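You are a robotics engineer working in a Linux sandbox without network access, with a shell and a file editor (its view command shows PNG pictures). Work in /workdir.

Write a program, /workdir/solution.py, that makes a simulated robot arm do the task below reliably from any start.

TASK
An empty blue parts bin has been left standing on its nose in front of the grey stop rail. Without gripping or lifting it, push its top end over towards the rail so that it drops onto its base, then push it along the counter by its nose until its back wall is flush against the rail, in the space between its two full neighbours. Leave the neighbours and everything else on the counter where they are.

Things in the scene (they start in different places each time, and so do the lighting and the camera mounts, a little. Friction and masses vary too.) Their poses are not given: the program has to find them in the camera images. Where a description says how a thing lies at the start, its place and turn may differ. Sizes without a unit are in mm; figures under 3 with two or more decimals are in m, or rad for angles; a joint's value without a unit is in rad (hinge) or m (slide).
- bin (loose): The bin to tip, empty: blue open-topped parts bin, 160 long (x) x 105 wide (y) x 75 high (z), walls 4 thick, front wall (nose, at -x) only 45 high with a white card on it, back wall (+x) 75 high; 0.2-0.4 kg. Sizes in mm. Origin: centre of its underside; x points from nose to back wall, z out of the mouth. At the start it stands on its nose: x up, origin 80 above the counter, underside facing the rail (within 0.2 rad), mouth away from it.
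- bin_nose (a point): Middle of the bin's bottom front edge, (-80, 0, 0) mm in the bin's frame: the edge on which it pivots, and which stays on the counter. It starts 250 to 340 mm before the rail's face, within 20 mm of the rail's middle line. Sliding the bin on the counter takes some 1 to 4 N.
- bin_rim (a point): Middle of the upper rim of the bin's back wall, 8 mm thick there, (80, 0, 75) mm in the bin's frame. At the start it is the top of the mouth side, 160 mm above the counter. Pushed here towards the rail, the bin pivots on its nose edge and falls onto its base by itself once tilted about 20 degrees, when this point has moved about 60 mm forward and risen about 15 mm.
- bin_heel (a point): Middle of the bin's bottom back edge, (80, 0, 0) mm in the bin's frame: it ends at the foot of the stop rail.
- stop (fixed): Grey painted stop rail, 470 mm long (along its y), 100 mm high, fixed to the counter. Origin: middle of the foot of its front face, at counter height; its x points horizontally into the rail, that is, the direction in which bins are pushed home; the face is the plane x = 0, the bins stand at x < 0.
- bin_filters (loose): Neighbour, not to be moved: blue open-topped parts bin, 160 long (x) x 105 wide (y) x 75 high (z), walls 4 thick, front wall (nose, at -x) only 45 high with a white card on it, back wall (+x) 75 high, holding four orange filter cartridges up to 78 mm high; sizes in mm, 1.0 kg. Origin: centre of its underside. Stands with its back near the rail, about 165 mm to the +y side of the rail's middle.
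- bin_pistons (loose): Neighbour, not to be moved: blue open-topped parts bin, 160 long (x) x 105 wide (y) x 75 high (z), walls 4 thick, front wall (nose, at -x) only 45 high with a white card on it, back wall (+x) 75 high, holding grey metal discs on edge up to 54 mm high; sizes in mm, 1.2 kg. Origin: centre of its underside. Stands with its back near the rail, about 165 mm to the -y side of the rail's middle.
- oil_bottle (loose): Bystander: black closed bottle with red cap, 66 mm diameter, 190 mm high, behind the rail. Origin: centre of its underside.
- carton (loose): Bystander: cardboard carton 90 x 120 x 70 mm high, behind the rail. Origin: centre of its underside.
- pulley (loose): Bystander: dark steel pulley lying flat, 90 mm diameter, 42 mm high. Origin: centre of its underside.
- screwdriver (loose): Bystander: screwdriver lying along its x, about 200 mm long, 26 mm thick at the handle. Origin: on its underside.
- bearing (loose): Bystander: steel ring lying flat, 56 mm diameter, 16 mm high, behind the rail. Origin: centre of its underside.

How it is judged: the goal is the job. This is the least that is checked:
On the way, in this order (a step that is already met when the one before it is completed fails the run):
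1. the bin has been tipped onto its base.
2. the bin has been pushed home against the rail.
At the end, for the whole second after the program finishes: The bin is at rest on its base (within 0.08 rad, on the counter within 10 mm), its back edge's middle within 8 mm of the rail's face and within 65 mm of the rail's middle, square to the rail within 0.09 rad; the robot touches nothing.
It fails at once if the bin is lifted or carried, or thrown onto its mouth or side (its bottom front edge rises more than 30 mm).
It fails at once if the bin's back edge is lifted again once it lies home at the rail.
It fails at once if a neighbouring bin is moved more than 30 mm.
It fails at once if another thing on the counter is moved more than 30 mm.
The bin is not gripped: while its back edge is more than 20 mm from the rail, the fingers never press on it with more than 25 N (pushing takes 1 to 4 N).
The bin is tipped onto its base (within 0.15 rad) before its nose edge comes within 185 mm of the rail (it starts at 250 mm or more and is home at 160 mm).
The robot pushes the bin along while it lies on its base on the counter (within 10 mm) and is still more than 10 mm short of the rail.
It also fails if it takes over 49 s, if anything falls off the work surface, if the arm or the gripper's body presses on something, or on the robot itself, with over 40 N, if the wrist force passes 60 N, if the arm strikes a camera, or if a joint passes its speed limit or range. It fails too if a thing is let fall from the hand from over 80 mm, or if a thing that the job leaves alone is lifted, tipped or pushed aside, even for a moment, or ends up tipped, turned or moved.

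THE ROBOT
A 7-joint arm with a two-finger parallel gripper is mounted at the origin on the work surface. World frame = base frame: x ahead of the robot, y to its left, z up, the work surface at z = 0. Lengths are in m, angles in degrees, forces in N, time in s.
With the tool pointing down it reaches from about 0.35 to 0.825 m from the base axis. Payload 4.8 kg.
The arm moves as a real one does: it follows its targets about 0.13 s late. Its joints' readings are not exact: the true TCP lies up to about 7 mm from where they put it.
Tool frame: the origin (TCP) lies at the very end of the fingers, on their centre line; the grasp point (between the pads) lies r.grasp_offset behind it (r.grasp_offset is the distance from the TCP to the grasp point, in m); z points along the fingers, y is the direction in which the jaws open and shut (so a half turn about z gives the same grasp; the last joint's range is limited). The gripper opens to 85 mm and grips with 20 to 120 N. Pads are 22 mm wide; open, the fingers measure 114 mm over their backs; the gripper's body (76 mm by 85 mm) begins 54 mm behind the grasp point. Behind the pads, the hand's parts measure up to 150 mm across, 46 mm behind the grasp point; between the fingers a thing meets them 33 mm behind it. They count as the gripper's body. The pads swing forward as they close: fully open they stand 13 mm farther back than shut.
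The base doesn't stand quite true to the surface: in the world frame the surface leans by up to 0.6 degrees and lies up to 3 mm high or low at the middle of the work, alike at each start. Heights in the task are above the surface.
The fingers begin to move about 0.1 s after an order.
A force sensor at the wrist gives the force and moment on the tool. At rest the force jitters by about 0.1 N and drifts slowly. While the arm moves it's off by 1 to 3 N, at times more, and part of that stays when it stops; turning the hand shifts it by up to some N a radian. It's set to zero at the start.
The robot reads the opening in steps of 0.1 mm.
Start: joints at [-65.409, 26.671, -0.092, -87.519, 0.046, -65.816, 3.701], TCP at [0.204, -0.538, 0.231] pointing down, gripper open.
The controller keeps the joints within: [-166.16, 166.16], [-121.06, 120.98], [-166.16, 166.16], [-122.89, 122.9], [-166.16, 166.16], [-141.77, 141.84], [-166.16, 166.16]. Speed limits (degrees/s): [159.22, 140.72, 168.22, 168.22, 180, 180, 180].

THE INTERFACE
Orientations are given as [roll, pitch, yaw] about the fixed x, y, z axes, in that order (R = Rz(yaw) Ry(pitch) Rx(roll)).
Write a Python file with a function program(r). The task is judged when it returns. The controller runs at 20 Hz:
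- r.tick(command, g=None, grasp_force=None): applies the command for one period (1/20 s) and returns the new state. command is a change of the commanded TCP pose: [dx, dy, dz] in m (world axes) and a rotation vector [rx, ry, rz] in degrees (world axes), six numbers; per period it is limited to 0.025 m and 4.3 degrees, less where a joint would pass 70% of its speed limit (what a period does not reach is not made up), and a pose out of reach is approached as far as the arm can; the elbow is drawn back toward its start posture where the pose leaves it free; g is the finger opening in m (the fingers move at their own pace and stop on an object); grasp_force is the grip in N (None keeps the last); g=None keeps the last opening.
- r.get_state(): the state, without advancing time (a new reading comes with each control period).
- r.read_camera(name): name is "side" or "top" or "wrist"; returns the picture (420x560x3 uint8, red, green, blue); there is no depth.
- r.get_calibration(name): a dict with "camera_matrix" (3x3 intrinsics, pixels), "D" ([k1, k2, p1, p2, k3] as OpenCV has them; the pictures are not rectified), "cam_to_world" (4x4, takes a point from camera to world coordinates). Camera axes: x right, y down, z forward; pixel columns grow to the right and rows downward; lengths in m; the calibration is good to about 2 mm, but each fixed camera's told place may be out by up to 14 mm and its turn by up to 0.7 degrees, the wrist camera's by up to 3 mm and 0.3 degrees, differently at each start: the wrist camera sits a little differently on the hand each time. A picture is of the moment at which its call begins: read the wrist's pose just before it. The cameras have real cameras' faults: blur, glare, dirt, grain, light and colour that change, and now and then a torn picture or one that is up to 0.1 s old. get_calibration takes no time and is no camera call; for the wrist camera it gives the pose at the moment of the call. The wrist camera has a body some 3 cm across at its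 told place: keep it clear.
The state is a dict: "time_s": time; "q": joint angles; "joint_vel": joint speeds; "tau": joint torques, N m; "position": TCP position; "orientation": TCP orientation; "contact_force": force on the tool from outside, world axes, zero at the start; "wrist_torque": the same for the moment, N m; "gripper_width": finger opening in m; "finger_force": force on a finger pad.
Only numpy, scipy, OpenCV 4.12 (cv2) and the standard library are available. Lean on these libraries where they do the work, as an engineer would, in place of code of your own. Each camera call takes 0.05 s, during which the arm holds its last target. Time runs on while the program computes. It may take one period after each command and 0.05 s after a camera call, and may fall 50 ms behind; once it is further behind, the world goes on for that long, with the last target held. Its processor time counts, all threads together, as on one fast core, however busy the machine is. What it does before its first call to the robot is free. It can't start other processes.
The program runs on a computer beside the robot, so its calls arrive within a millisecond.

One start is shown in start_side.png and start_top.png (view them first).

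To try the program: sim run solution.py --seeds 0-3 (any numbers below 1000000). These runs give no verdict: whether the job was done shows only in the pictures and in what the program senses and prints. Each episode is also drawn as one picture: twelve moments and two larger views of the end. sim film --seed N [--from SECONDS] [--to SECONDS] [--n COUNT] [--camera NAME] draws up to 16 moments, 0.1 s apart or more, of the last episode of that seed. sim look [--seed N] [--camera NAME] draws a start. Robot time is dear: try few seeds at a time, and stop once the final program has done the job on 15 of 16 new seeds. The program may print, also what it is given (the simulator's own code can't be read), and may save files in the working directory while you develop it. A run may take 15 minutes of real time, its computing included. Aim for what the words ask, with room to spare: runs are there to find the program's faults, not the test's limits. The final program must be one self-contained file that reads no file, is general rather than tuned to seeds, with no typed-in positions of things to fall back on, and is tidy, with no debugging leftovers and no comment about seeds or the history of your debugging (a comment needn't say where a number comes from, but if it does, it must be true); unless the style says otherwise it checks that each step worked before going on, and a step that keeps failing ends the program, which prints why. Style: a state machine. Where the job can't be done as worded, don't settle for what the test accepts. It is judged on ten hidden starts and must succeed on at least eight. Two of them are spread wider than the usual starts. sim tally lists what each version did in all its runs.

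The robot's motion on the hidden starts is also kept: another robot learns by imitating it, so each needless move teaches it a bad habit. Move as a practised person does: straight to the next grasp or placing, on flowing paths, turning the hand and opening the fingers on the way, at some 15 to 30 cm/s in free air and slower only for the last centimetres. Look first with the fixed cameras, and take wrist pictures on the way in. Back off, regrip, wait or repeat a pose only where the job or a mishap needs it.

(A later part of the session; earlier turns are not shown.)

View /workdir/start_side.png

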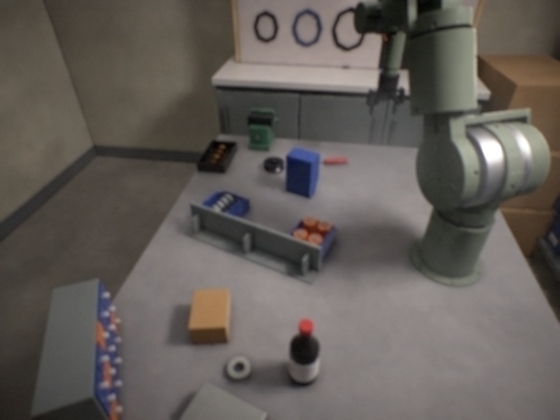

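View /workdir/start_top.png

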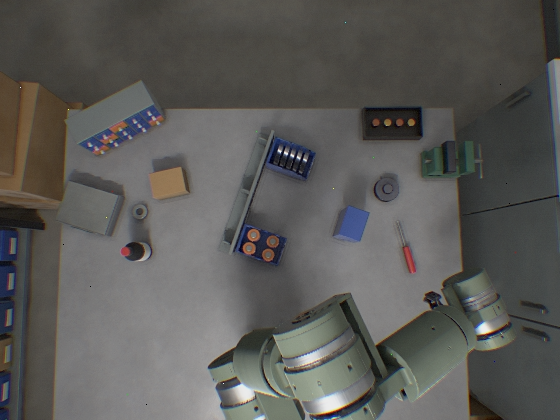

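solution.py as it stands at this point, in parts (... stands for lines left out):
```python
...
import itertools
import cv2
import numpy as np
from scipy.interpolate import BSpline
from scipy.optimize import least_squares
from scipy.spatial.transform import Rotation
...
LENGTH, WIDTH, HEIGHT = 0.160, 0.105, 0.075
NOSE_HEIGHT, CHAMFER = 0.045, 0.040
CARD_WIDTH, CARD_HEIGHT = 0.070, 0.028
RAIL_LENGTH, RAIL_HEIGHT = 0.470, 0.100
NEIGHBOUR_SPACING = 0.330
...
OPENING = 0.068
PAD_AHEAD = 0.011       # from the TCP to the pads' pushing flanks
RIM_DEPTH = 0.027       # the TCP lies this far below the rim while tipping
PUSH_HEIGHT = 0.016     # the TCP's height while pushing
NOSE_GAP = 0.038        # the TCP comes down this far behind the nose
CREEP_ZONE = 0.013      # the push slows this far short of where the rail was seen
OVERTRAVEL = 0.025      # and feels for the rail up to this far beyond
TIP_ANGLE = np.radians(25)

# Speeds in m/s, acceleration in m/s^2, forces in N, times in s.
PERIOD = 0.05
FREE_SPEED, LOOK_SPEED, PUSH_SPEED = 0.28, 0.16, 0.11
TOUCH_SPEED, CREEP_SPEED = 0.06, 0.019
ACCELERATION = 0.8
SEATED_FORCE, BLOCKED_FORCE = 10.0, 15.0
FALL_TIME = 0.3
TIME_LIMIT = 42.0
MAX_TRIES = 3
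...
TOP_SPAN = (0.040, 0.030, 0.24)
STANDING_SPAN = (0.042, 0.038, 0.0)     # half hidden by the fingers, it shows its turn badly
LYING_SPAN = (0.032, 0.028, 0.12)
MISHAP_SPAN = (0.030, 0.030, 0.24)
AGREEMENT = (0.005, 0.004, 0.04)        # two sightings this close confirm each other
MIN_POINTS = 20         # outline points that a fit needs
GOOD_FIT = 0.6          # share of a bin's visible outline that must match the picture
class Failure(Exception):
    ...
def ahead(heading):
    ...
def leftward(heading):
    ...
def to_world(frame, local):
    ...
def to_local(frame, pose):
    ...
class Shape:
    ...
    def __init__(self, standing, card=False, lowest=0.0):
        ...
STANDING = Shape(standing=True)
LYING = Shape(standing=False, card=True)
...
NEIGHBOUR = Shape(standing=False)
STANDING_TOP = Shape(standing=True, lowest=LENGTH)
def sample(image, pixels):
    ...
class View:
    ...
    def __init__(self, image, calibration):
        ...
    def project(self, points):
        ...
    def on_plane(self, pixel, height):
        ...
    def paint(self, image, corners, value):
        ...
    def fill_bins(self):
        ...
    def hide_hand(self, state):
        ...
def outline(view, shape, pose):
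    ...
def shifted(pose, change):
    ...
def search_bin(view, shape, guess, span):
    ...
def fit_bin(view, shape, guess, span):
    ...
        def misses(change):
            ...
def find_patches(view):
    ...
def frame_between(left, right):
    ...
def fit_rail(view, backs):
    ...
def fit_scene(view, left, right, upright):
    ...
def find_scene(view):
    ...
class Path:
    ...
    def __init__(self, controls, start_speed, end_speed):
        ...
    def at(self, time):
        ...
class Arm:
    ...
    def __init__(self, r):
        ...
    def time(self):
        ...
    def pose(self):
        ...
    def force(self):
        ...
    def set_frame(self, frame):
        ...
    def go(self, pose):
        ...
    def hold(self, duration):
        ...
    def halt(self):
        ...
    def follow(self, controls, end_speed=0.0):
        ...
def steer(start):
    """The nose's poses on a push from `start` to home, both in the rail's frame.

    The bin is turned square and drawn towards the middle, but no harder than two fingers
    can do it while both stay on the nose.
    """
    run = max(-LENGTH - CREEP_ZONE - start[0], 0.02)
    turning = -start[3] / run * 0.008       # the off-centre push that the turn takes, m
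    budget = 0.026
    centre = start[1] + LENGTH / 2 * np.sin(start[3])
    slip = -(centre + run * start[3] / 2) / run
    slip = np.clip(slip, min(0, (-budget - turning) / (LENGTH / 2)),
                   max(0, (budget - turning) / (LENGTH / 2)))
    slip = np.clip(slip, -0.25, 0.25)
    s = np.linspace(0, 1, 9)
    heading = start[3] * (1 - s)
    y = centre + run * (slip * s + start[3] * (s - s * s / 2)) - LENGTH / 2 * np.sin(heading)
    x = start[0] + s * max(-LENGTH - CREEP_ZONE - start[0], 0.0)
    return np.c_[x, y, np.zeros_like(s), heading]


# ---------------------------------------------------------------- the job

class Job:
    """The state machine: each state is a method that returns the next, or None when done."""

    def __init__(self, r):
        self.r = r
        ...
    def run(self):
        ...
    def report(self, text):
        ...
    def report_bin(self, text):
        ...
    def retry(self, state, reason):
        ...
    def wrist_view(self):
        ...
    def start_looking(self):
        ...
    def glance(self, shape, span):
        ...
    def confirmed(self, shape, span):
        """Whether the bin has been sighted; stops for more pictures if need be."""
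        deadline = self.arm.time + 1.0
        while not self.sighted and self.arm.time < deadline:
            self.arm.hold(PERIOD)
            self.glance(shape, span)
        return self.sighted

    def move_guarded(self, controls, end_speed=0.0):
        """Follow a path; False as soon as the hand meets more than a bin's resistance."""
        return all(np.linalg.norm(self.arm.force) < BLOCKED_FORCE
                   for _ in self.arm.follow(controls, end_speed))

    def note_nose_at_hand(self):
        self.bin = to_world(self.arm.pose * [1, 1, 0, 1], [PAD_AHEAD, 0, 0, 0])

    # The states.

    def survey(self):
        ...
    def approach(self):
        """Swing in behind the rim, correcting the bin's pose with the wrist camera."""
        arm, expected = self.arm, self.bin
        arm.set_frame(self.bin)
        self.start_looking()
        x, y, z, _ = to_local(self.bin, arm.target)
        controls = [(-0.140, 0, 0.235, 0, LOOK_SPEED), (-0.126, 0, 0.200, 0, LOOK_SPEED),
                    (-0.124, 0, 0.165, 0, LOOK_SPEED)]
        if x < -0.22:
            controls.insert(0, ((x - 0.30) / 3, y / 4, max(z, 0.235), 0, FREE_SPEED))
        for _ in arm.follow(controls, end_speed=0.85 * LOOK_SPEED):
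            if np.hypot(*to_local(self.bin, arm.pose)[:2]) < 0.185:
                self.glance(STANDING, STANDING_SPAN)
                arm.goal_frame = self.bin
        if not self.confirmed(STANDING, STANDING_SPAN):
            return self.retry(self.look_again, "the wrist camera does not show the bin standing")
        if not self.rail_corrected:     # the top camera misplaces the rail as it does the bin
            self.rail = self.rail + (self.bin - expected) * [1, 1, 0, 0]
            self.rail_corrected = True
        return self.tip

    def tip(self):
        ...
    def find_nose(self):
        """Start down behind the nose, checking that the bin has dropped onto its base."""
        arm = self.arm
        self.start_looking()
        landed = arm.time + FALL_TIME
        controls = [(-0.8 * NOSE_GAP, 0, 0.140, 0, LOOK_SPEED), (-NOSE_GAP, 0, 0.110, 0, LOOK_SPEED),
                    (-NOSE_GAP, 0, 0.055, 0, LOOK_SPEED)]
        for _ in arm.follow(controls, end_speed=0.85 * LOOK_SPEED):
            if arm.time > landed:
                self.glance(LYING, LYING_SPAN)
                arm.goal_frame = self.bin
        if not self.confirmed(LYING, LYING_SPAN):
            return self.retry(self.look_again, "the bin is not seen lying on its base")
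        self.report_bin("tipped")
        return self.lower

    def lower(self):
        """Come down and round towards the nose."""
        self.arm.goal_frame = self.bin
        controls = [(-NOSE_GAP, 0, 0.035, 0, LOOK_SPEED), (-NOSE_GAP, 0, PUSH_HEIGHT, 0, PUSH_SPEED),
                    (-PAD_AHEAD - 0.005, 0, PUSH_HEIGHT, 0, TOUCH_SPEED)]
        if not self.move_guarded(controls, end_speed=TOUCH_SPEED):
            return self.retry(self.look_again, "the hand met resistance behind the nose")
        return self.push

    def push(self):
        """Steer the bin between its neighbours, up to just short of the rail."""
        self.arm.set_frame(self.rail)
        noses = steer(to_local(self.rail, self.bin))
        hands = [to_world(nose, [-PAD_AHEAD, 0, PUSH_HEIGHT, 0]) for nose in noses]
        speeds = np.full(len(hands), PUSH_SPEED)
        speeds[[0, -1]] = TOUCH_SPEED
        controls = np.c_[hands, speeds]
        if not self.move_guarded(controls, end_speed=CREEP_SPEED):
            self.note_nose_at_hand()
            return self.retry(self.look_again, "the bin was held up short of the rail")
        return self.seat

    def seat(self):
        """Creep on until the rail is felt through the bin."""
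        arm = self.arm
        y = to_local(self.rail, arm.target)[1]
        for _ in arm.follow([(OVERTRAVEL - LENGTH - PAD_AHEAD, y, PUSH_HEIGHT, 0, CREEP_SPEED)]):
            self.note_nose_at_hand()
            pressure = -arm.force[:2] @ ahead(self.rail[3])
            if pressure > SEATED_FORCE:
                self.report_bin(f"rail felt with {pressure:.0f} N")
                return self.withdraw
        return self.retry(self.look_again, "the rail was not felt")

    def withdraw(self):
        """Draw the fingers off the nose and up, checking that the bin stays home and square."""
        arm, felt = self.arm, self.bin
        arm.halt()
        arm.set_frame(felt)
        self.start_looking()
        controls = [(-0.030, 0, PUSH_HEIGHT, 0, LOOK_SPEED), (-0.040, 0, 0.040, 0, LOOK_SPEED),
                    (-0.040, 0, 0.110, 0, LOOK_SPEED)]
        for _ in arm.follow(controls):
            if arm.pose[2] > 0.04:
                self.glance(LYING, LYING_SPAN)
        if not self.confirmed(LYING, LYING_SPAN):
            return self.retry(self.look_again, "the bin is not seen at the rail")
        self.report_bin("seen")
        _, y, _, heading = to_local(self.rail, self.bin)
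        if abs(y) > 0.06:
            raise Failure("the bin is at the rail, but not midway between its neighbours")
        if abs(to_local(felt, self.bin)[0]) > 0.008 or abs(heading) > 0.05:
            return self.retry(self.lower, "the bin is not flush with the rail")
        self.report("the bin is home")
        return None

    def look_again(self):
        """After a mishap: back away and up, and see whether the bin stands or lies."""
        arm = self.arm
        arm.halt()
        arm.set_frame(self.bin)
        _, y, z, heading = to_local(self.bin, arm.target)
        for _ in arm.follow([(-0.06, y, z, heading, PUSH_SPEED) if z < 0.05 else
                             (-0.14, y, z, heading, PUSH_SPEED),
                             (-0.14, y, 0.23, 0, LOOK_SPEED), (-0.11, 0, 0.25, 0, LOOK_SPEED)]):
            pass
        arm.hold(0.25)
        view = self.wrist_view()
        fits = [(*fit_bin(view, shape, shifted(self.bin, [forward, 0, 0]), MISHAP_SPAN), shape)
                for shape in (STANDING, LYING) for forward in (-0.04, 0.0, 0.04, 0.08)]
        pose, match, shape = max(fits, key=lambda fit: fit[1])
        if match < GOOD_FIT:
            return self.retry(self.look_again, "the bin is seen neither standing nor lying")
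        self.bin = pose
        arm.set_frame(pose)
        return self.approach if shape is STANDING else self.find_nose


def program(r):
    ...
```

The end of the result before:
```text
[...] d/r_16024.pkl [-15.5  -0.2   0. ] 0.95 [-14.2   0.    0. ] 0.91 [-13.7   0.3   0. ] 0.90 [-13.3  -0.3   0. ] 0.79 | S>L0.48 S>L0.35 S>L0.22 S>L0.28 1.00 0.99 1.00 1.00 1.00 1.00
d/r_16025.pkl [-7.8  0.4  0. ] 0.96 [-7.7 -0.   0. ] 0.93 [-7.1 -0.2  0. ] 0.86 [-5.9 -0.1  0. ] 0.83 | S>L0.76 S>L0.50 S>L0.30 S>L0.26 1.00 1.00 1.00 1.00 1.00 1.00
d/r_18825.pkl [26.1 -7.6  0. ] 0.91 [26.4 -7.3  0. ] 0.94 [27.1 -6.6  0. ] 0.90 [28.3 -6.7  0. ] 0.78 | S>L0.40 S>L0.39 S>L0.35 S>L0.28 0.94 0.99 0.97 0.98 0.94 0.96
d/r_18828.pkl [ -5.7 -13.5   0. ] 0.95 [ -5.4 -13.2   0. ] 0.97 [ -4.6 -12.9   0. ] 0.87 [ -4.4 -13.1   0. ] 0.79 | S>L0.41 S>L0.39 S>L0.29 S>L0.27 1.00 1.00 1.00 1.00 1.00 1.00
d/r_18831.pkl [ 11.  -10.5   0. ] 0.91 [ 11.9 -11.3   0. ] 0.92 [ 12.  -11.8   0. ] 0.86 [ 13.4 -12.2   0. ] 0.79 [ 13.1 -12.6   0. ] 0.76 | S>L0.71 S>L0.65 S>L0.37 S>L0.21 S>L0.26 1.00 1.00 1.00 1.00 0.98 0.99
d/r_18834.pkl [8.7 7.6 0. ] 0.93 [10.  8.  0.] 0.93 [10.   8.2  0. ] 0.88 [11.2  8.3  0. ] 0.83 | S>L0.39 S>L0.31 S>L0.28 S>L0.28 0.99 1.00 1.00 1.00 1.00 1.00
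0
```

```bash
cd /workdir; python3 - <<'E'
s=open('solution.py').read()
def rep(a,b):
    global s
    assert a in s,a
    s=s.replace(a,b)
def between(a,b,new):
    global s
    s=s[:s.index(a)]+new+s[s.index(b):]
rep("TIP_ANGLE =","NEAR_HOME = 0.030       # a bin this close to the rail is only pushed at a creep\nTIP_ANGLE =")
rep("run = max(-LENGTH - CREEP_ZONE - start[0], 0.02)","run = -LENGTH - CREEP_ZONE - start[0]")
between("    turning = -start[3]","# ---------------------------------------------------------------- the job",'''    centre = start[1] + LENGTH / 2 * np.sin(start[3])
    slip = -(centre + run * start[3] / 2) / run     # sideways per forward, to end in the middle
    # Turning and slipping both move the line of the push off the middle of the nose.
    for_turn = -start[3] / run * FRICTION_RADIUS**2
    slip = np.clip(slip, min(0, (-OFF_CENTRE - for_turn) / (LENGTH / 2)),
                   max(0, (OFF_CENTRE - for_turn) / (LENGTH / 2)))
    slip = np.clip(slip, -MAX_SLIP, MAX_SLIP)
    s = np.linspace(0, 1, 9)
    heading = start[3] * (1 - s)
    y = centre + run * (slip * s + start[3] * (s - s * s / 2)) - LENGTH / 2 * np.sin(heading)
    return np.c_[start[0] + run * s, y, np.zeros_like(s), heading]


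''')
rep("# Speeds in m/s","""# Steering the lying bin.
FRICTION_RADIUS = 0.09  # from its centre to where it rubs on the counter, m
OFF_CENTRE = 0.026      # how far off its middle the two fingers may push, m
MAX_SLIP = 0.25

# Speeds in m/s""")
between("    def move_guarded","    def note_nose",'''    def move_guarded(self, controls, end_speed=0.0, meanwhile=None):
        """Follow a path; False as soon as the hand meets more than a bin's resistance."""
        for _ in self.arm.follow(controls, end_speed):
            if np.linalg.norm(self.arm.force) > BLOCKED_FORCE:
                return False
            if meanwhile:
                meanwhile()
        return True

    def near_home(self):
        return to_local(self.rail, self.bin)[0] > -LENGTH - NEAR_HOME

''')
rep('''        for _ in arm.follow(controls, end_speed=0.85 * LOOK_SPEED):
            if np.hypot(*to_local(self.bin, arm.pose)[:2]) < 0.185:
                self.glance(STANDING, STANDING_SPAN)
                arm.goal_frame = self.bin
''','''
        def watch():
            if np.hypot(*to_local(self.bin, arm.pose)[:2]) < 0.185:
                self.glance(STANDING, STANDING_SPAN)
                arm.goal_frame = self.bin

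        if not self.move_guarded(controls, 0.85 * LOOK_SPEED, watch):
            return self.retry(self.look_again, "the hand met resistance on the way in")
''')
rep('''        for _ in arm.follow(controls, end_speed=0.85 * LOOK_SPEED):
            if arm.time > landed:
                self.glance(LYING, LYING_SPAN)
                arm.goal_frame = self.bin
''','''
        def watch():
            if arm.time > landed:
                self.glance(LYING, LYING_SPAN)
                arm.goal_frame = self.bin

        if not self.move_guarded(controls, 0.85 * LOOK_SPEED, watch):
            return self.retry(self.look_again, "the hand met resistance on the way down")
''')
between("    def lower(self","    def push(self",'''    def lower(self):
        """Come down and round towards the nose."""
        self.arm.goal_frame = self.bin
        gap, speed, state = ((0.010, CREEP_SPEED, self.seat) if self.near_home() else
                             (0.005, TOUCH_SPEED, self.push))
        controls = [(-NOSE_GAP, 0, 0.035, 0, LOOK_SPEED), (-NOSE_GAP, 0, PUSH_HEIGHT, 0, PUSH_SPEED),
                    (-PAD_AHEAD - gap, 0, PUSH_HEIGHT, 0, TOUCH_SPEED)]
        if not self.move_guarded(controls, speed):
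            return self.retry(self.look_again, "the hand met resistance behind the nose")
        return state

''')
rep('''        controls = np.c_[hands, speeds]
        if not self.move_guarded(controls, end_speed=CREEP_SPEED):
            self.note_nose_at_hand()
            return self.retry(self.look_again, "the bin was held up short of the rail")
        return self.seat
''','''        if self.move_guarded(np.c_[hands, speeds], CREEP_SPEED):
            return self.seat
        self.note_nose_at_hand()
        if self.near_home():
            self.report_bin("rail met early")
            return self.withdraw
        return self.retry(self.look_again, "the bin was held up short of the rail")
''')
rep("        y = to_local(self.rail, arm.target)[1]\n","        arm.set_frame(self.rail)\n        y = to_local(self.rail, arm.target)[1]\n")
rep('''        return self.retry(self.look_again, "the rail was not felt")''','''        self.rail = shifted(self.rail, [OVERTRAVEL, 0, 0])
        return self.retry(self.look_again, "the rail was not felt")''')
rep('''        for _ in arm.follow([(-0.06, y, z, heading, PUSH_SPEED) if z < 0.05 else
                             (-0.14, y, z, heading, PUSH_SPEED),
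                             (-0.14, y, 0.23, 0, LOOK_SPEED), (-0.11, 0, 0.25, 0, LOOK_SPEED)]):
''','''        back = -0.06 if z < 0.05 else -0.14     # low down, other things may lie behind the hand
        for _ in arm.follow([(back, y, z, heading, PUSH_SPEED), (-0.14, y, 0.23, 0, LOOK_SPEED),
                             (-0.11, 0, 0.25, 0, LOOK_SPEED)]):
''')
rep("abs(to_local(felt, self.bin)[0]) > 0.008","abs(to_local(felt, self.bin)[0]) > 0.009")
open('solution.py','w').write(s)
E
cat > inj.py <<'E'

_g=Job.glance
def _glance(self,shape,span):
    if shape is STANDING and not self.setbacks: return
    if shape is LYING and len(self.setbacks)<2: return
    _g(self,shape,span)
Job.glance=_glance
_t0=Job.tip
def _tip(self):
    self.rail=shifted(self.rail,[-0.032,0,0]); return _t0(self)
Job.tip=_tip
E
cat solution.py inj.py > fault.py; sim run fault.py --seeds 3; cat solution.py
```

```text
seed 3: ran (24.32 s, 0.17 s of it while the program computed)
  peaks (forces smoothed over 0.04 s; joint_speed as a share of its limit): {'wrist_N': 13.17, 'joint_speed': 0.36}
  printed:
     0.23 s  standing: nose 333 mm from the rail, -1 mm from the middle, -0.156 rad off square
     3.23 s  the wrist camera does not show the bin standing
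     8.07 s  the bin is not seen lying on its base
    11.93 s  tipped: nose 279 mm from the rail, -4 mm from the middle, -0.119 rad off square
    15.68 s  the rail was not felt
    19.73 s  tipped: nose 161 mm from the rail, -2 mm from the middle, +0.013 rad off square
    22.07 s  rail felt with 15 N: nose 139 mm from the rail, -2 mm from the middle, +0.000 rad off square
    23.02 s  seen: nose 140 mm from the rail, -1 mm from the middle, +0.008 rad off square
    23.02 s  the bin is home
seed 3 drawn, picture: /workdir/pics/film_19_3.png
1 run
"""Tip an upright parts bin onto its base and push it home against the stop rail.

The top camera finds the bin, its neighbours and the rail; wrist pictures taken on the
way correct that plan. The hand points down throughout and pushes with the flanks of its
two parted fingers, which keeps the bin square to it. The rail is felt by the wrist force.

A pose is (x, y, z, heading) in m and rad. A bin's pose is that of the middle of its nose
edge, the rail's that of the foot of its face midway between the neighbours. Headings
point the way of the push.
"""
import itertools

import cv2
import numpy as np
from scipy.interpolate import BSpline
from scipy.optimize import least_squares
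from scipy.spatial.transform import Rotation

# The things, m.
LENGTH, WIDTH, HEIGHT = 0.160, 0.105, 0.075
NOSE_HEIGHT, CHAMFER = 0.045, 0.040
CARD_WIDTH, CARD_HEIGHT = 0.070, 0.028
RAIL_LENGTH, RAIL_HEIGHT = 0.470, 0.100
NEIGHBOUR_SPACING = 0.330

# The hand, m.
OPENING = 0.068
PAD_AHEAD = 0.011       # from the TCP to the pads' pushing flanks
RIM_DEPTH = 0.027       # the TCP lies this far below the rim while tipping
PUSH_HEIGHT = 0.016     # the TCP's height while pushing
NOSE_GAP = 0.038        # the TCP comes down this far behind the nose
CREEP_ZONE = 0.013      # the push slows this far short of where the rail was seen
OVERTRAVEL = 0.025      # and feels for the rail up to this far beyond
NEAR_HOME = 0.030       # a bin this close to the rail is only pushed at a creep
TIP_ANGLE = np.radians(25)

# Steering the lying bin.
FRICTION_RADIUS = 0.09  # from its centre to where it rubs on the counter, m
OFF_CENTRE = 0.026      # how far off its middle the two fingers may push, m
MAX_SLIP = 0.25

# Speeds in m/s, acceleration in m/s^2, forces in N, times in s.
PERIOD = 0.05
FREE_SPEED, LOOK_SPEED, PUSH_SPEED = 0.28, 0.16, 0.11
TOUCH_SPEED, CREEP_SPEED = 0.06, 0.019
ACCELERATION = 0.8
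SEATED_FORCE, BLOCKED_FORCE = 10.0, 15.0
FALL_TIME = 0.3
TIME_LIMIT = 42.0
MAX_TRIES = 3

# Vision. A span is how far a bin is searched for: (forward m, sideways m, turn rad).
TOP_SPAN = (0.040, 0.030, 0.24)
STANDING_SPAN = (0.042, 0.038, 0.0)     # half hidden by the fingers, it shows its turn badly
LYING_SPAN = (0.032, 0.028, 0.12)
MISHAP_SPAN = (0.030, 0.030, 0.24)
AGREEMENT = (0.005, 0.004, 0.04)        # two sightings this close confirm each other
MIN_POINTS = 20         # outline points that a fit needs
GOOD_FIT = 0.6          # share of a bin's visible outline that must match the picture


class Failure(Exception):
    """The job cannot be carried on with."""


# ---------------------------------------------------------------- geometry

def ahead(heading):
    return np.array([np.cos(heading), np.sin(heading)])


def leftward(heading):
    return np.array([-np.sin(heading), np.cos(heading)])


def to_world(frame, local):
    """Points or poses given in `frame`, in world coordinates."""
    local = np.asarray(local, float)
    world = local + frame[:local.shape[-1]]
    world[..., :2] = (frame[:2] + local[..., :1] * ahead(frame[3])
                      + local[..., 1:2] * leftward(frame[3]))
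    return world


def to_local(frame, pose):
    """A world pose, in the coordinates of `frame`."""
    d = pose - frame
    return np.array([d[:2] @ ahead(frame[3]), d[:2] @ leftward(frame[3]), d[2],
                     (d[3] + np.pi) % (2 * np.pi) - np.pi])


class Shape:
    """A bin's walls and points along its edges, standing on its nose or lying on its base."""

    def __init__(self, standing, card=False, lowest=0.0):
        profile = [(0, NOSE_HEIGHT), (0, 0), (LENGTH, 0), (LENGTH, HEIGHT), (CHAMFER, HEIGHT)]
        if standing:
            profile = [(-z, x) for x, z in profile]
        a, b = (np.array([(x, y, z) for x, z in profile]) for y in (-WIDTH / 2, WIDTH / 2))
        self.walls = [a, b] + [np.array([a[i], a[i + 1], b[i + 1], b[i]]) for i in range(3)]
        edges = [(s[i - 1], s[i]) for s in (a, b) for i in range(5)] + list(zip(a[:4], b[:4]))
        self.card = None
        if card:
            self.card = np.array([(0, y * CARD_WIDTH / 2, (NOSE_HEIGHT + z * CARD_HEIGHT) / 2)
                                  for y, z in ((-1, -1), (-1, 1), (1, 1), (1, -1))])
            edges += [(self.card[i - 1], self.card[i]) for i in range(4)]
        points, along = [], []
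        for p, q in edges:
            length = np.linalg.norm(q - p)
            count = int(length / 0.004)
            points += [p + (q - p) * (k + 0.5) / count for k in range(count)]
            along += [(q - p) / length] * count
        used = np.array(points)[:, 2] > lowest - 1e-6
        self.points, self.along = np.array(points)[used], np.array(along)[used]


STANDING = Shape(standing=True)
LYING = Shape(standing=False, card=True)
# From straight above the card does not show, and upright walls mirror the counter.
NEIGHBOUR = Shape(standing=False)
STANDING_TOP = Shape(standing=True, lowest=LENGTH)


# ---------------------------------------------------------------- vision

def sample(image, pixels):
    return cv2.remap(image, np.asarray(pixels, np.float32), None, cv2.INTER_LINEAR,
                     borderMode=cv2.BORDER_CONSTANT, borderValue=np.nan)


class View:
    """A picture, white-balanced and split into colour cues, with its camera model."""

    def __init__(self, image, calibration):
        self.K, self.D, self.T = (np.asarray(calibration[key], float)
                                  for key in ("camera_matrix", "D", "cam_to_world"))
        rgb = cv2.GaussianBlur(image.astype(np.float32), (0, 0), 0.7)
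        tint = np.median(rgb[::8, ::8].reshape(-1, 3), axis=0) + 1
        self.red, green, blue = (c * k for c, k in zip(cv2.split(rgb), tint.mean() / tint))
        self.blue = np.clip((blue - np.maximum(self.red, green)) / (blue + 25), 0, 0.45)
        self.orange = np.clip((self.red - np.maximum(green, blue)) / (self.red + 25), 0, 0.45)

    def project(self, points):
        local = (np.reshape(points, (-1, 3)) - self.T[:3, 3]) @ self.T[:3, :3]
        pixels = cv2.projectPoints(local, np.zeros(3), np.zeros(3), self.K, self.D)[0]
        return pixels.reshape(np.shape(points)[:-1] + (2,))

    def on_plane(self, pixel, height):
        x, y = cv2.undistortPoints(np.array([[pixel]], float), self.K, self.D)[0, 0]
        ray = self.T[:3, :3] @ [x, y, 1]
        return (self.T[:3, 3] + ray * (height - self.T[2, 3]) / ray[2])[:2]

    def paint(self, image, corners, value):
        hull = cv2.convexHull(np.round(self.project(corners) * 16).astype(np.int32))
        cv2.fillConvexPoly(image, hull, value, shift=4)

    def fill_bins(self):
        """Count the neighbours' contents as blue, so that each bin is one solid patch."""
        colour = np.maximum(self.blue, self.orange)
        self.blue = cv2.morphologyEx(colour, cv2.MORPH_CLOSE, np.ones((7, 7)))

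    def hide_hand(self, state):
        """Blank out (NaN) the part of a wrist picture that the fingers and the palm cover."""
        turn = Rotation.from_euler("xyz", state["orientation"], degrees=True)
        half = state["gripper_width"] / 2
        pad = [(-0.013, 0.013), (half - 0.002, half + 0.015), (-0.055, -0.006)]
        links = [(-0.018, 0.018), (half - 0.006, 0.075), (-0.095, -0.052)]
        palm = [(-0.018, 0.030), (0.0, 0.045), (-0.095, -0.090)]
        for box, side in itertools.product((pad, links, palm), (1, -1)):
            corners = np.array(list(itertools.product(*box))) * [1, side, 1]
            self.paint(self.blue, state["position"] + turn.apply(corners), np.nan)


def outline(view, shape, pose):
    """The model points on the border of a bin's blue, their pixels and outward normals."""
    body = np.zeros_like(view.blue)
    for wall in shape.walls:
        view.paint(body, to_world(pose, wall), 1)
    if shape.card is not None:
        view.paint(body, to_world(pose, shape.card), 0)
    pixels = view.project(to_world(pose, shape.points))
    tangents = view.project(to_world(pose, shape.points + 0.001 * shape.along)) - pixels
    size = np.linalg.norm(tangents, axis=1) + 1e-9
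    normals = tangents[:, ::-1] * [1, -1] / size[:, None]
    inside = sample(body, pixels[:, None] + normals[:, None] * [[-1.5], [1.5]]) > 0.5
    normals[inside[:, 1]] *= -1
    keep = (inside[:, 0] != inside[:, 1]) & (size > 0.3 * np.median(size))
    return shape.points[keep], pixels[keep], normals[keep]


def shifted(pose, change):
    """A pose changed by (forward, leftward, turn) in its own frame."""
    return to_world(pose, [change[0], change[1], 0.0, change[2]])


def search_bin(view, shape, guess, span):
    """The pose on a grid within `span` of `guess` whose outline has most blue just inside."""
    points, pixels, normals = (part[::2] for part in outline(view, shape, guess))
    if len(points) == 0:
        return guess
    axes = [np.unique(np.linspace(-limit, limit, n)) for limit, n in zip(span, (27, 23, 7))]
    moves = np.float32(0)
    for values, step in zip(np.ix_(*axes), 0.001 * np.eye(3)):
        rate = (view.project(to_world(shifted(guess, step), points)) - pixels) / 0.001
        moves = moves + np.multiply.outer(values, rate).astype(np.float32)
    inner, outer = (sample(view.blue, moves.reshape(-1, *pixels.shape)
                           + (pixels + k * normals).astype(np.float32)) for k in (-2, 2))
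    best = np.unravel_index(np.nansum(inner - outer, axis=1).argmax(), moves.shape[:3])
    return shifted(guess, [axis[i] for axis, i in zip(axes, best)])


def fit_bin(view, shape, guess, span):
    """A bin's pose, and the share of its visible outline that lies on an edge of the blue."""
    pose = search_bin(view, shape, guess, span)
    for reach in (5, 3):
        points, pixels, normals = outline(view, shape, pose)
        steps = np.arange(-reach - 2, reach + 2.1, 0.5)
        if len(points) < MIN_POINTS:
            return guess, 0.0
        blue = sample(view.blue, pixels[:, None] + normals[:, None] * steps[:, None])
        visible = ~np.isnan(blue).any(axis=1)
        drop = blue[:, :-8] - blue[:, 8:]
        best = (drop + blue[:, 2:-6] - blue[:, 6:-2]).argmax(axis=1)
        strength = np.where(visible, drop[np.arange(len(best)), best], 0)
        found = strength > max(0.03, 0.2 * strength.max())
        if found.sum() < MIN_POINTS:
            return guess, 0.0
        edges = pixels + normals * steps[best + 4, None]
        points, edges, normals = points[found], edges[found], normals[found]

        def misses(change):
            model = view.project(to_world(shifted(pose, change * span), points))
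            return np.sum((model - edges) * normals, axis=1)

        fit = least_squares(misses, np.zeros(3), loss="soft_l1", max_nfev=6)
        pose = shifted(pose, fit.x * span)
    return pose, np.sum(np.abs(fit.fun) < 2.5) / visible.sum()


def find_patches(view):
    """The most colourful bin-sized patches, as (place, share of orange)."""
    colour, orange = (cv2.GaussianBlur(cue, (0, 0), 11) for cue in (view.blue, view.orange))
    contrast = colour - cv2.blur(colour, (71, 71))
    peaks = (contrast == cv2.dilate(contrast, np.ones((31, 31)))) & (contrast > 0.015)
    rows, columns = np.nonzero(peaks & (orange < 0.6 * colour))
    patches = []
    for i in np.argsort(-contrast[rows, columns])[:14]:
        v, u = rows[i], columns[i]
        patches.append((view.on_plane((u, v), 0.07), orange[v, u] / colour[v, u]))
    return patches


def frame_between(left, right):
    """The pose midway between two places, heading square to the line that joins them."""
    return np.r_[(left + right) / 2, 0.0, np.arctan2(right[0] - left[0], left[1] - right[1])]


def fit_rail(view, backs):
    """The rail's pose, from the step up to its lit top just behind the neighbours' backs."""
    offsets = np.arange(-0.006, 0.034, 0.001)
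    x, y = np.meshgrid(offsets, np.linspace(-0.47, 0.47, 80) * RAIL_LENGTH)
    strip = np.dstack([x, y, np.full_like(x, RAIL_HEIGHT)])
    frames = [backs + [0, 0, 0, turn] for turn in np.arange(-0.06, 0.061, 0.005)]
    light = np.array([sample(view.red, view.project(to_world(f, strip))).mean(axis=0)
                      for f in frames])
    rise = light[:, 6:] - light[:, :-6]
    i, j = np.unravel_index(rise.argmax(), rise.shape)
    if rise[i, j] < 0.05 * light[i].mean():
        return None
    return to_world(frames[i], [offsets[j + 3], 0, 0, 0])


def fit_scene(view, left, right, upright):
    """The poses of the upright bin and of the rail, from the three bins' rough places."""
    heading = frame_between(left, right)[3]
    guess = shifted(np.r_[left, 0.0, heading], [-LENGTH / 2, 0, 0])
    left_bin, left_match = fit_bin(view, NEIGHBOUR, guess, TOP_SPAN)
    guess = shifted(left_bin, [0, -NEIGHBOUR_SPACING, 0])
    right_bin, right_match = fit_bin(view, NEIGHBOUR, guess, TOP_SPAN)
    backs = frame_between(to_world(left_bin, [LENGTH, 0]), to_world(right_bin, [LENGTH, 0]))
    guess = shifted(np.r_[upright, 0.0, backs[3]], [HEIGHT / 2, 0, 0])
    upright_bin, match = fit_bin(view, STANDING_TOP, guess, TOP_SPAN)
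    if min(left_match, right_match, match) < GOOD_FIT:
        return None
    rail = fit_rail(view, backs)
    return None if rail is None else (upright_bin, rail)


def find_scene(view):
    """The poses of the upright bin and of the rail in a top picture, or None.

    Three patches must lie as the bins do: the one with the orange cartridges on the left,
    the other neighbour beside it, and the upright bin in front of the gap between them.
    """
    view.fill_bins()
    layouts = []
    for (left, orange), *others in itertools.permutations(find_patches(view), 3):
        if orange > 0.08 and all(share < orange / 2 for _, share in others):
            (right, _), (upright, _) = others
            x, y = to_local(frame_between(left, right), np.r_[upright, 0, 0])[:2]
            spacing = np.linalg.norm(left - right)
            oddness = np.linalg.norm([(spacing - NEIGHBOUR_SPACING) / 0.02,
                                      (x + 0.25) / 0.05, y / 0.03])
            if oddness < 5:
                layouts.append((oddness, (left, right, upright)))
    for _, places in sorted(layouts, key=lambda layout: layout[0]):
< truncated lines 321-336 >
...(knots, controls, degree)(np.linspace(0, 1, 200))
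        self.poses, speeds = curve[:, :4], curve[:, 4]
        steps = np.diff(self.poses * [1, 1, 1, 0.1], axis=0)
        lengths = np.linalg.norm(steps, axis=1) + 1e-9
        bend = np.linalg.norm(np.diff(steps / lengths[:, None], axis=0), axis=1) / lengths[1:]
        speeds[1:-1] = np.minimum(speeds[1:-1], np.sqrt(ACCELERATION / (bend + 1e-6)))
        speeds[0], speeds[-1] = start_speed, end_speed
        for i in range(len(lengths)):
            speeds[i + 1] = min(speeds[i + 1], np.sqrt(speeds[i]**2 + 2 * ACCELERATION * lengths[i]))
        for i in reversed(range(len(lengths))):
            speeds[i] = min(speeds[i], np.sqrt(speeds[i + 1]**2 + 2 * ACCELERATION * lengths[i]))
        self.times = np.r_[0, np.cumsum(2 * lengths / (speeds[:-1] + speeds[1:]))]
        self.duration = self.times[-1]

    def at(self, time):
        return np.array([np.interp(time, self.times, column) for column in self.poses.T])


class Arm:
    """The downward hand, led along paths that are laid out in a frame which may shift."""

    def __init__(self, r):
        self.r = r
        self.state = r.get_state()
        self.target = self.pose
        self.speed = 0.0
        self.set_frame(self.target)

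    @property
    def time(self):
        return self.r.get_state()["time_s"]

    @property
    def pose(self):
        """The measured pose; the hand heads away from its camera, which thus looks ahead."""
        return np.r_[self.state["position"], np.radians(self.state["orientation"][2] % 360 - 180)]

    @property
    def force(self):
        return np.asarray(self.state["contact_force"])

    def set_frame(self, frame):
        self.frame, self.midway, self.goal_frame = frame, frame, frame

    def go(self, pose):
        step = to_local(np.r_[self.target[:3], 0.0], pose - [0, 0, 0, self.target[3]])
        step /= max(1, np.linalg.norm(step[:3]) / 0.024, abs(step[3]) / np.radians(4))
        self.state = self.r.tick([*step[:3], 0, 0, np.degrees(step[3])], g=OPENING)
        self.target = self.target + step

    def hold(self, duration):
        self.speed = 0.0
        for _ in range(round(duration / PERIOD)):
            self.go(self.target)

    def halt(self):
        """Stop where the hand is, giving up the lead that its target has."""
        self.speed = 0.0
        self.go(self.pose)

    def follow(self, controls, end_speed=0.0):
        """Move on along the control points, yielding after each period.

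        The frame glides towards `goal_frame`, and time spent on pictures is made up.
        """
        start = [*to_local(self.frame, self.target), max(self.speed, controls[0][4])]
        path = Path([start, *controls], self.speed, end_speed)
        clock, then = 0.0, self.time - PERIOD
        while clock < path.duration:
            elapsed, then = min(self.time - then, 2 * PERIOD), self.time
            clock += elapsed
            if end_speed and clock > path.duration:
                break
            share = 1 - np.exp(-elapsed / 0.09)
            self.midway = self.midway + share * (self.goal_frame - self.midway)
            self.frame = self.frame + share * (self.midway - self.frame)
            self.go(to_world(self.frame, path.at(clock)))
            yield
        self.speed = end_speed


def steer(start):
    """The nose's poses on a push from `start` to home, both in the rail's frame.

    The bin is turned square and drawn towards the middle, but no harder than two fingers
    can do it while both stay on the nose.
    """
    run = -LENGTH - CREEP_ZONE - start[0]
    centre = start[1] + LENGTH / 2 * np.sin(start[3])
    slip = -(centre + run * start[3] / 2) / run     # sideways per forward, to end in the middle
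    # Turning and slipping both move the line of the push off the middle of the nose.
    for_turn = -start[3] / run * FRICTION_RADIUS**2
    slip = np.clip(slip, min(0, (-OFF_CENTRE - for_turn) / (LENGTH / 2)),
                   max(0, (OFF_CENTRE - for_turn) / (LENGTH / 2)))
    slip = np.clip(slip, -MAX_SLIP, MAX_SLIP)
    s = np.linspace(0, 1, 9)
    heading = start[3] * (1 - s)
    y = centre + run * (slip * s + start[3] * (s - s * s / 2)) - LENGTH / 2 * np.sin(heading)
    return np.c_[start[0] + run * s, y, np.zeros_like(s), heading]


# ---------------------------------------------------------------- the job

class Job:
    """The state machine: each state is a method that returns the next, or None when done."""

    def __init__(self, r):
        self.r = r
        self.arm = Arm(r)
        self.bin = self.rail = None
        self.rail_corrected = False
        self.sightings, self.sighted = [], False
        self.last_look = -np.inf
        self.setbacks = {}

    def run(self):
        state = self.survey
        while state is not None:
            if self.arm.time > TIME_LIMIT:
                raise Failure("out of time")
            state = state()

    def report(self, text):
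        print(f"{self.arm.time:5.2f} s  {text}")

    def report_bin(self, text):
        x, y, _, heading = to_local(self.rail, self.bin)
        self.report(f"{text}: nose {-1000 * x:.0f} mm from the rail, {1000 * y:+.0f} mm from "
                    f"the middle, {heading:+.3f} rad off square")

    def retry(self, state, reason):
        self.setbacks[reason] = self.setbacks.get(reason, 0) + 1
        if self.setbacks[reason] >= MAX_TRIES:
            raise Failure(f"{reason}, {MAX_TRIES} times")
        self.report(reason)
        return state

    def wrist_view(self):
        state, calibration = self.r.get_state(), self.r.get_calibration("wrist")
        view = View(self.r.read_camera("wrist"), calibration)
        view.hide_hand(state)
        self.last_look = state["time_s"]
        return view

    def start_looking(self):
        self.sightings, self.sighted = [], False

    def glance(self, shape, span):
        """Take a wrist picture if one is due; sightings that agree give the bin's pose."""
        if self.arm.time - self.last_look < 2.5 * PERIOD:
            return
        pose, match = fit_bin(self.wrist_view(), shape, self.bin, span)
        if match < GOOD_FIT:
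            return
        self.sightings.append(pose)
        groups = [[b for b in self.sightings if np.all(np.abs(to_local(a, b)[[0, 1, 3]]) < AGREEMENT)]
                  for a in reversed(self.sightings)]
        group = max(groups, key=len)
        if len(group) >= 2:
            self.bin, self.sighted = np.median(group, axis=0), True

    def confirmed(self, shape, span):
        """Whether the bin has been sighted; stops for more pictures if need be."""
        deadline = self.arm.time + 1.0
        while not self.sighted and self.arm.time < deadline:
            self.arm.hold(PERIOD)
            self.glance(shape, span)
        return self.sighted

    def move_guarded(self, controls, end_speed=0.0, meanwhile=None):
        """Follow a path; False as soon as the hand meets more than a bin's resistance."""
        for _ in self.arm.follow(controls, end_speed):
            if np.linalg.norm(self.arm.force) > BLOCKED_FORCE:
                return False
            if meanwhile:
                meanwhile()
        return True

    def near_home(self):
        return to_local(self.rail, self.bin)[0] > -LENGTH - NEAR_HOME

    def note_nose_at_hand(self):
        self.bin = to_world(self.arm.pose * [1, 1, 0, 1], [PAD_AHEAD, 0, 0, 0])

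    # The states.

    def survey(self):
        """Find the bin and the rail with the top camera."""
        image = np.median([self.r.read_camera("top") for _ in range(3)], axis=0)
        scene = find_scene(View(image, self.r.get_calibration("top")))
        if scene is None:
            return self.retry(self.survey, "the top camera does not show the bins and the rail")
        self.bin, self.rail = scene
        self.report_bin("standing")
        return self.approach

    def approach(self):
        """Swing in behind the rim, correcting the bin's pose with the wrist camera."""
        arm, expected = self.arm, self.bin
        arm.set_frame(self.bin)
        self.start_looking()
        x, y, z, _ = to_local(self.bin, arm.target)
        controls = [(-0.140, 0, 0.235, 0, LOOK_SPEED), (-0.126, 0, 0.200, 0, LOOK_SPEED),
                    (-0.124, 0, 0.165, 0, LOOK_SPEED)]
        if x < -0.22:
            controls.insert(0, ((x - 0.30) / 3, y / 4, max(z, 0.235), 0, FREE_SPEED))

        def watch():
            if np.hypot(*to_local(self.bin, arm.pose)[:2]) < 0.185:
                self.glance(STANDING, STANDING_SPAN)
                arm.goal_frame = self.bin

        if not self.move_guarded(controls, 0.85 * LOOK_SPEED, watch):
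            return self.retry(self.look_again, "the hand met resistance on the way in")
        if not self.confirmed(STANDING, STANDING_SPAN):
            return self.retry(self.look_again, "the wrist camera does not show the bin standing")
        if not self.rail_corrected:     # the top camera misplaces the rail as it does the bin
            self.rail = self.rail + (self.bin - expected) * [1, 1, 0, 0]
            self.rail_corrected = True
        return self.tip

    def tip(self):
        """Push the rim along its arc about the nose edge, until past the point of balance."""
        self.arm.goal_frame = self.bin
        tilt = np.linspace(0, TIP_ANGLE, 5)
        x = LENGTH * np.sin(tilt) - HEIGHT * np.cos(tilt) - PAD_AHEAD
        z = LENGTH * np.cos(tilt) + HEIGHT * np.sin(tilt) - RIM_DEPTH
        controls = [(-0.122, 0, z[0] + 0.007, 0, LOOK_SPEED), (-0.105, 0, z[0], 0, PUSH_SPEED)]
        controls += [(xi, 0, zi, 0, PUSH_SPEED) for xi, zi in zip(x, z)]
        if not self.move_guarded(controls):
            return self.retry(self.look_again, "the hand met resistance while tipping")
        return self.find_nose

    def find_nose(self):
        """Start down behind the nose, checking that the bin has dropped onto its base."""
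        arm = self.arm
        self.start_looking()
        landed = arm.time + FALL_TIME
        controls = [(-0.8 * NOSE_GAP, 0, 0.140, 0, LOOK_SPEED), (-NOSE_GAP, 0, 0.110, 0, LOOK_SPEED),
                    (-NOSE_GAP, 0, 0.055, 0, LOOK_SPEED)]

        def watch():
            if arm.time > landed:
                self.glance(LYING, LYING_SPAN)
                arm.goal_frame = self.bin

        if not self.move_guarded(controls, 0.85 * LOOK_SPEED, watch):
            return self.retry(self.look_again, "the hand met resistance on the way down")
        if not self.confirmed(LYING, LYING_SPAN):
            return self.retry(self.look_again, "the bin is not seen lying on its base")
        self.report_bin("tipped")
        return self.lower

    def lower(self):
        """Come down and round towards the nose."""
        self.arm.goal_frame = self.bin
        gap, speed, state = ((0.010, CREEP_SPEED, self.seat) if self.near_home() else
                             (0.005, TOUCH_SPEED, self.push))
        controls = [(-NOSE_GAP, 0, 0.035, 0, LOOK_SPEED), (-NOSE_GAP, 0, PUSH_HEIGHT, 0, PUSH_SPEED),
                    (-PAD_AHEAD - gap, 0, PUSH_HEIGHT, 0, TOUCH_SPEED)]
        if not self.move_guarded(controls, speed):
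            return self.retry(self.look_again, "the hand met resistance behind the nose")
        return state

    def push(self):
        """Steer the bin between its neighbours, up to just short of the rail."""
        self.arm.set_frame(self.rail)
        noses = steer(to_local(self.rail, self.bin))
        hands = [to_world(nose, [-PAD_AHEAD, 0, PUSH_HEIGHT, 0]) for nose in noses]
        speeds = np.full(len(hands), PUSH_SPEED)
        speeds[[0, -1]] = TOUCH_SPEED
        if self.move_guarded(np.c_[hands, speeds], CREEP_SPEED):
            return self.seat
        self.note_nose_at_hand()
        if self.near_home():
            self.report_bin("rail met early")
            return self.withdraw
        return self.retry(self.look_again, "the bin was held up short of the rail")

    def seat(self):
        """Creep on until the rail is felt through the bin."""
        arm = self.arm
        arm.set_frame(self.rail)
        y = to_local(self.rail, arm.target)[1]
        for _ in arm.follow([(OVERTRAVEL - LENGTH - PAD_AHEAD, y, PUSH_HEIGHT, 0, CREEP_SPEED)]):
            self.note_nose_at_hand()
            pressure = -arm.force[:2] @ ahead(self.rail[3])
            if pressure > SEATED_FORCE:
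                self.report_bin(f"rail felt with {pressure:.0f} N")
                return self.withdraw
        self.rail = shifted(self.rail, [OVERTRAVEL, 0, 0])
        return self.retry(self.look_again, "the rail was not felt")

    def withdraw(self):
        """Draw the fingers off the nose and up, checking that the bin stays home and square."""
        arm, felt = self.arm, self.bin
        arm.halt()
        arm.set_frame(felt)
        self.start_looking()
        controls = [(-0.030, 0, PUSH_HEIGHT, 0, LOOK_SPEED), (-0.040, 0, 0.040, 0, LOOK_SPEED),
                    (-0.040, 0, 0.110, 0, LOOK_SPEED)]
        for _ in arm.follow(controls):
            if arm.pose[2] > 0.04:
                self.glance(LYING, LYING_SPAN)
        if not self.confirmed(LYING, LYING_SPAN):
            return self.retry(self.look_again, "the bin is not seen at the rail")
        self.report_bin("seen")
        _, y, _, heading = to_local(self.rail, self.bin)
        if abs(y) > 0.06:
            raise Failure("the bin is at the rail, but not midway between its neighbours")
        if abs(to_local(felt, self.bin)[0]) > 0.009 or abs(heading) > 0.05:
            return self.retry(self.lower, "the bin is not flush with the rail")
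        self.report("the bin is home")
        return None

    def look_again(self):
        """After a mishap: back away and up, and see whether the bin stands or lies."""
        arm = self.arm
        arm.halt()
        arm.set_frame(self.bin)
        _, y, z, heading = to_local(self.bin, arm.target)
        back = -0.06 if z < 0.05 else -0.14     # low down, other things may lie behind the hand
        for _ in arm.follow([(back, y, z, heading, PUSH_SPEED), (-0.14, y, 0.23, 0, LOOK_SPEED),
                             (-0.11, 0, 0.25, 0, LOOK_SPEED)]):
            pass
        arm.hold(0.25)
        view = self.wrist_view()
        fits = [(*fit_bin(view, shape, shifted(self.bin, [forward, 0, 0]), MISHAP_SPAN), shape)
                for shape in (STANDING, LYING) for forward in (-0.04, 0.0, 0.04, 0.08)]
        pose, match, shape = max(fits, key=lambda fit: fit[1])
        if match < GOOD_FIT:
            return self.retry(self.look_again, "the bin is seen neither standing nor lying")
        self.bin = pose
        arm.set_frame(pose)
        return self.approach if shape is STANDING else self.find_nose


def program(r):
    cv2.setNumThreads(1)
    job = Job(r)
    try:
        job.run()
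    except Failure as failure:
        job.arm.halt()
        print(f"Giving up: {failure}")
```

```bash
cd /workdir; python3 - <<'E'
s=open('solution.py').read()
def rep(a,b):
    global s
    assert a in s,a
    s=s.replace(a,b)
rep("        self.rail_corrected = False\n","        self.surveyed_bin = None    # the top camera's estimate, until the wrist's replaces it\n")
rep("        self.bin, self.rail = scene\n","        self.bin, self.rail = scene\n        self.surveyed_bin = self.bin\n")
rep("arm, expected = self.arm, self.bin","arm = self.arm")
rep("""        if not self.rail_corrected:     # the top camera misplaces the rail as it does the bin
            self.rail = self.rail + (self.bin - expected) * [1, 1, 0, 0]
            self.rail_corrected = True
""","""        if self.surveyed_bin is not None:   # the top camera misplaces the rail as it does the bin
            self.rail = self.rail + (self.bin - self.surveyed_bin) * [1, 1, 0, 0]
            self.surveyed_bin = None
""")
rep('''standing on its nose or lying on its base."""

    def __init__''','''standing on its nose or lying on its base.

    `card` adds the card on the nose; edge points below the height `lowest` are left out.
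    """

    def __init__''')
open('solution.py','w').write(s)
E
sim run solution.py --seeds 2000-2007
```

```text
seed 2000: ran (9.31 s, 0.06 s of it while the program computed)
  peaks (forces smoothed over 0.04 s; joint_speed as a share of its limit): {'wrist_N': 17.44, 'joint_speed': 0.32}
  printed:
     0.21 s  standing: nose 283 mm from the rail, -6 mm from the middle, -0.047 rad off square
     4.46 s  tipped: nose 272 mm from the rail, -9 mm from the middle, -0.040 rad off square
     7.06 s  rail felt with 11 N: nose 159 mm from the rail, -1 mm from the middle, -0.002 rad off square
     8.01 s  seen: nose 159 mm from the rail, -1 mm from the middle, -0.006 rad off square
     8.01 s  the bin is home
seed 2001: ran (9.48 s, 0.08 s of it while the program computed)
  peaks (forces smoothed over 0.04 s; joint_speed as a share of its limit): {'wrist_N': 25.42, 'joint_speed': 0.24}
  printed:
     0.23 s  standing: nose 303 mm from the rail, -4 mm from the middle, +0.106 rad off square
     4.58 s  tipped: nose 296 mm from the rail, -4 mm from the middle, +0.112 rad off square
     7.23 s  rail felt with 15 N: nose 163 mm from the rail, +0 mm from the middle, -0.002 rad off square
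     8.18 s  seen: nose 162 mm from the rail, +0 mm from the middle, +0.002 rad off square
     8.18 s  the bin is home
seed 2002: ran (9.42 s, 0.07 s of it while the program computed)
  peaks (forces smoothed over 0.04 s; joint_speed as a share of its limit): {'wrist_N': 16.37, 'joint_speed': 0.35}
  printed:
     0.22 s  standing: nose 281 mm from the rail, -6 mm from the middle, -0.137 rad off square
     4.62 s  tipped: nose 269 mm from the rail, -7 mm from the middle, -0.138 rad off square
     7.17 s  rail felt with 13 N: nose 161 mm from the rail, -8 mm from the middle, +0.001 rad off square
     8.12 s  seen: nose 163 mm from the rail, -8 mm from the middle, +0.002 rad off square
     8.12 s  the bin is home
seed 2003: ran (8.97 s, 0.07 s of it while the program computed)
  peaks (forces smoothed over 0.04 s; joint_speed as a share of its limit): {'wrist_N': 12.57, 'joint_speed': 0.3}
  printed:
     0.22 s  standing: nose 253 mm from the rail, -8 mm from the middle, -0.112 rad off square
     4.37 s  tipped: nose 245 mm from the rail, -10 mm from the middle, -0.106 rad off square
     6.72 s  rail felt with 13 N: nose 159 mm from the rail, -8 mm from the middle, -0.001 rad off square
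     7.67 s  seen: nose 161 mm from the rail, -9 mm from the middle, -0.003 rad off square
     7.67 s  the bin is home
seed 2004: ran (9.29 s, 0.09 s of it while the program computed)
  peaks (forces smoothed over 0.04 s; joint_speed as a share of its limit): {'wrist_N': 12.92, 'joint_speed': 0.3}
  printed:
     0.24 s  standing: nose 292 mm from the rail, -16 mm from the middle, +0.011 rad off square
     4.24 s  tipped: nose 285 mm from the rail, -17 mm from the middle, +0.016 rad off square
     7.04 s  rail felt with 11 N: nose 157 mm from the rail, +0 mm from the middle, -0.000 rad off square
     7.99 s  seen: nose 161 mm from the rail, -1 mm from the middle, +0.000 rad off square
     7.99 s  the bin is home
seed 2005: ran (10.11 s, 0.06 s of it while the program computed)
  peaks (forces smoothed over 0.04 s; joint_speed as a share of its limit): {'wrist_N': 24.23, 'joint_speed': 0.26}
  printed:
     0.21 s  standing: nose 335 mm from the rail, +6 mm from the middle, +0.073 rad off square
     4.31 s  tipped: nose 327 mm from the rail, +4 mm from the middle, +0.080 rad off square
     7.86 s  rail felt with 26 N: nose 151 mm from the rail, +0 mm from the middle, -0.002 rad off square
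     8.81 s  seen: nose 154 mm from the rail, +1 mm from the middle, +0.001 rad off square
     8.81 s  the bin is home
seed 2006: ran (9.3 s, 0.1 s of it while the program computed)
  peaks (forces smoothed over 0.04 s; joint_speed as a share of its limit): {'wrist_N': 23.9, 'joint_speed': 0.37}
  printed:
     0.25 s  standing: nose 313 mm from the rail, +23 mm from the middle, -0.043 rad off square
     4.10 s  tipped: nose 303 mm from the rail, +20 mm from the middle, -0.035 rad off square
     7.05 s  rail felt with 23 N: nose 157 mm from the rail, -0 mm from the middle, +0.001 rad off square
     8.00 s  seen: nose 158 mm from the rail, +2 mm from the middle, +0.006 rad off square
     8.00 s  the bin is home
seed 2007: ran (9.37 s, 0.07 s of it while the program computed)
  peaks (forces smoothed over 0.04 s; joint_speed as a share of its limit): {'wrist_N': 11.65, 'joint_speed': 0.38}
  printed:
     0.23 s  standing: nose 310 mm from the rail, +7 mm from the middle, -0.165 rad off square
     3.92 s  tipped: nose 304 mm from the rail, +5 mm from the middle, -0.169 rad off square
     7.12 s  rail felt with 16 N: nose 154 mm from the rail, +0 mm from the middle, -0.001 rad off square
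     8.07 s  seen: nose 155 mm from the rail, -1 mm from the middle, -0.005 rad off square
     8.07 s  the bin is home
seed 2000 drawn, picture: /workdir/pics/film_27_2000.png
seed 2001 drawn, picture: /workdir/pics/film_27_2001.png
seed 2002 drawn, picture: /workdir/pics/film_27_2002.png
seed 2003 drawn, picture: /workdir/pics/film_27_2003.png
seed 2004 drawn, picture: /workdir/pics/film_27_2004.png
seed 2005 drawn, picture: /workdir/pics/film_27_2005.png
seed 2006 drawn, picture: /workdir/pics/film_27_2006.png
seed 2007 drawn, picture: /workdir/pics/film_27_2007.png
8 run
```

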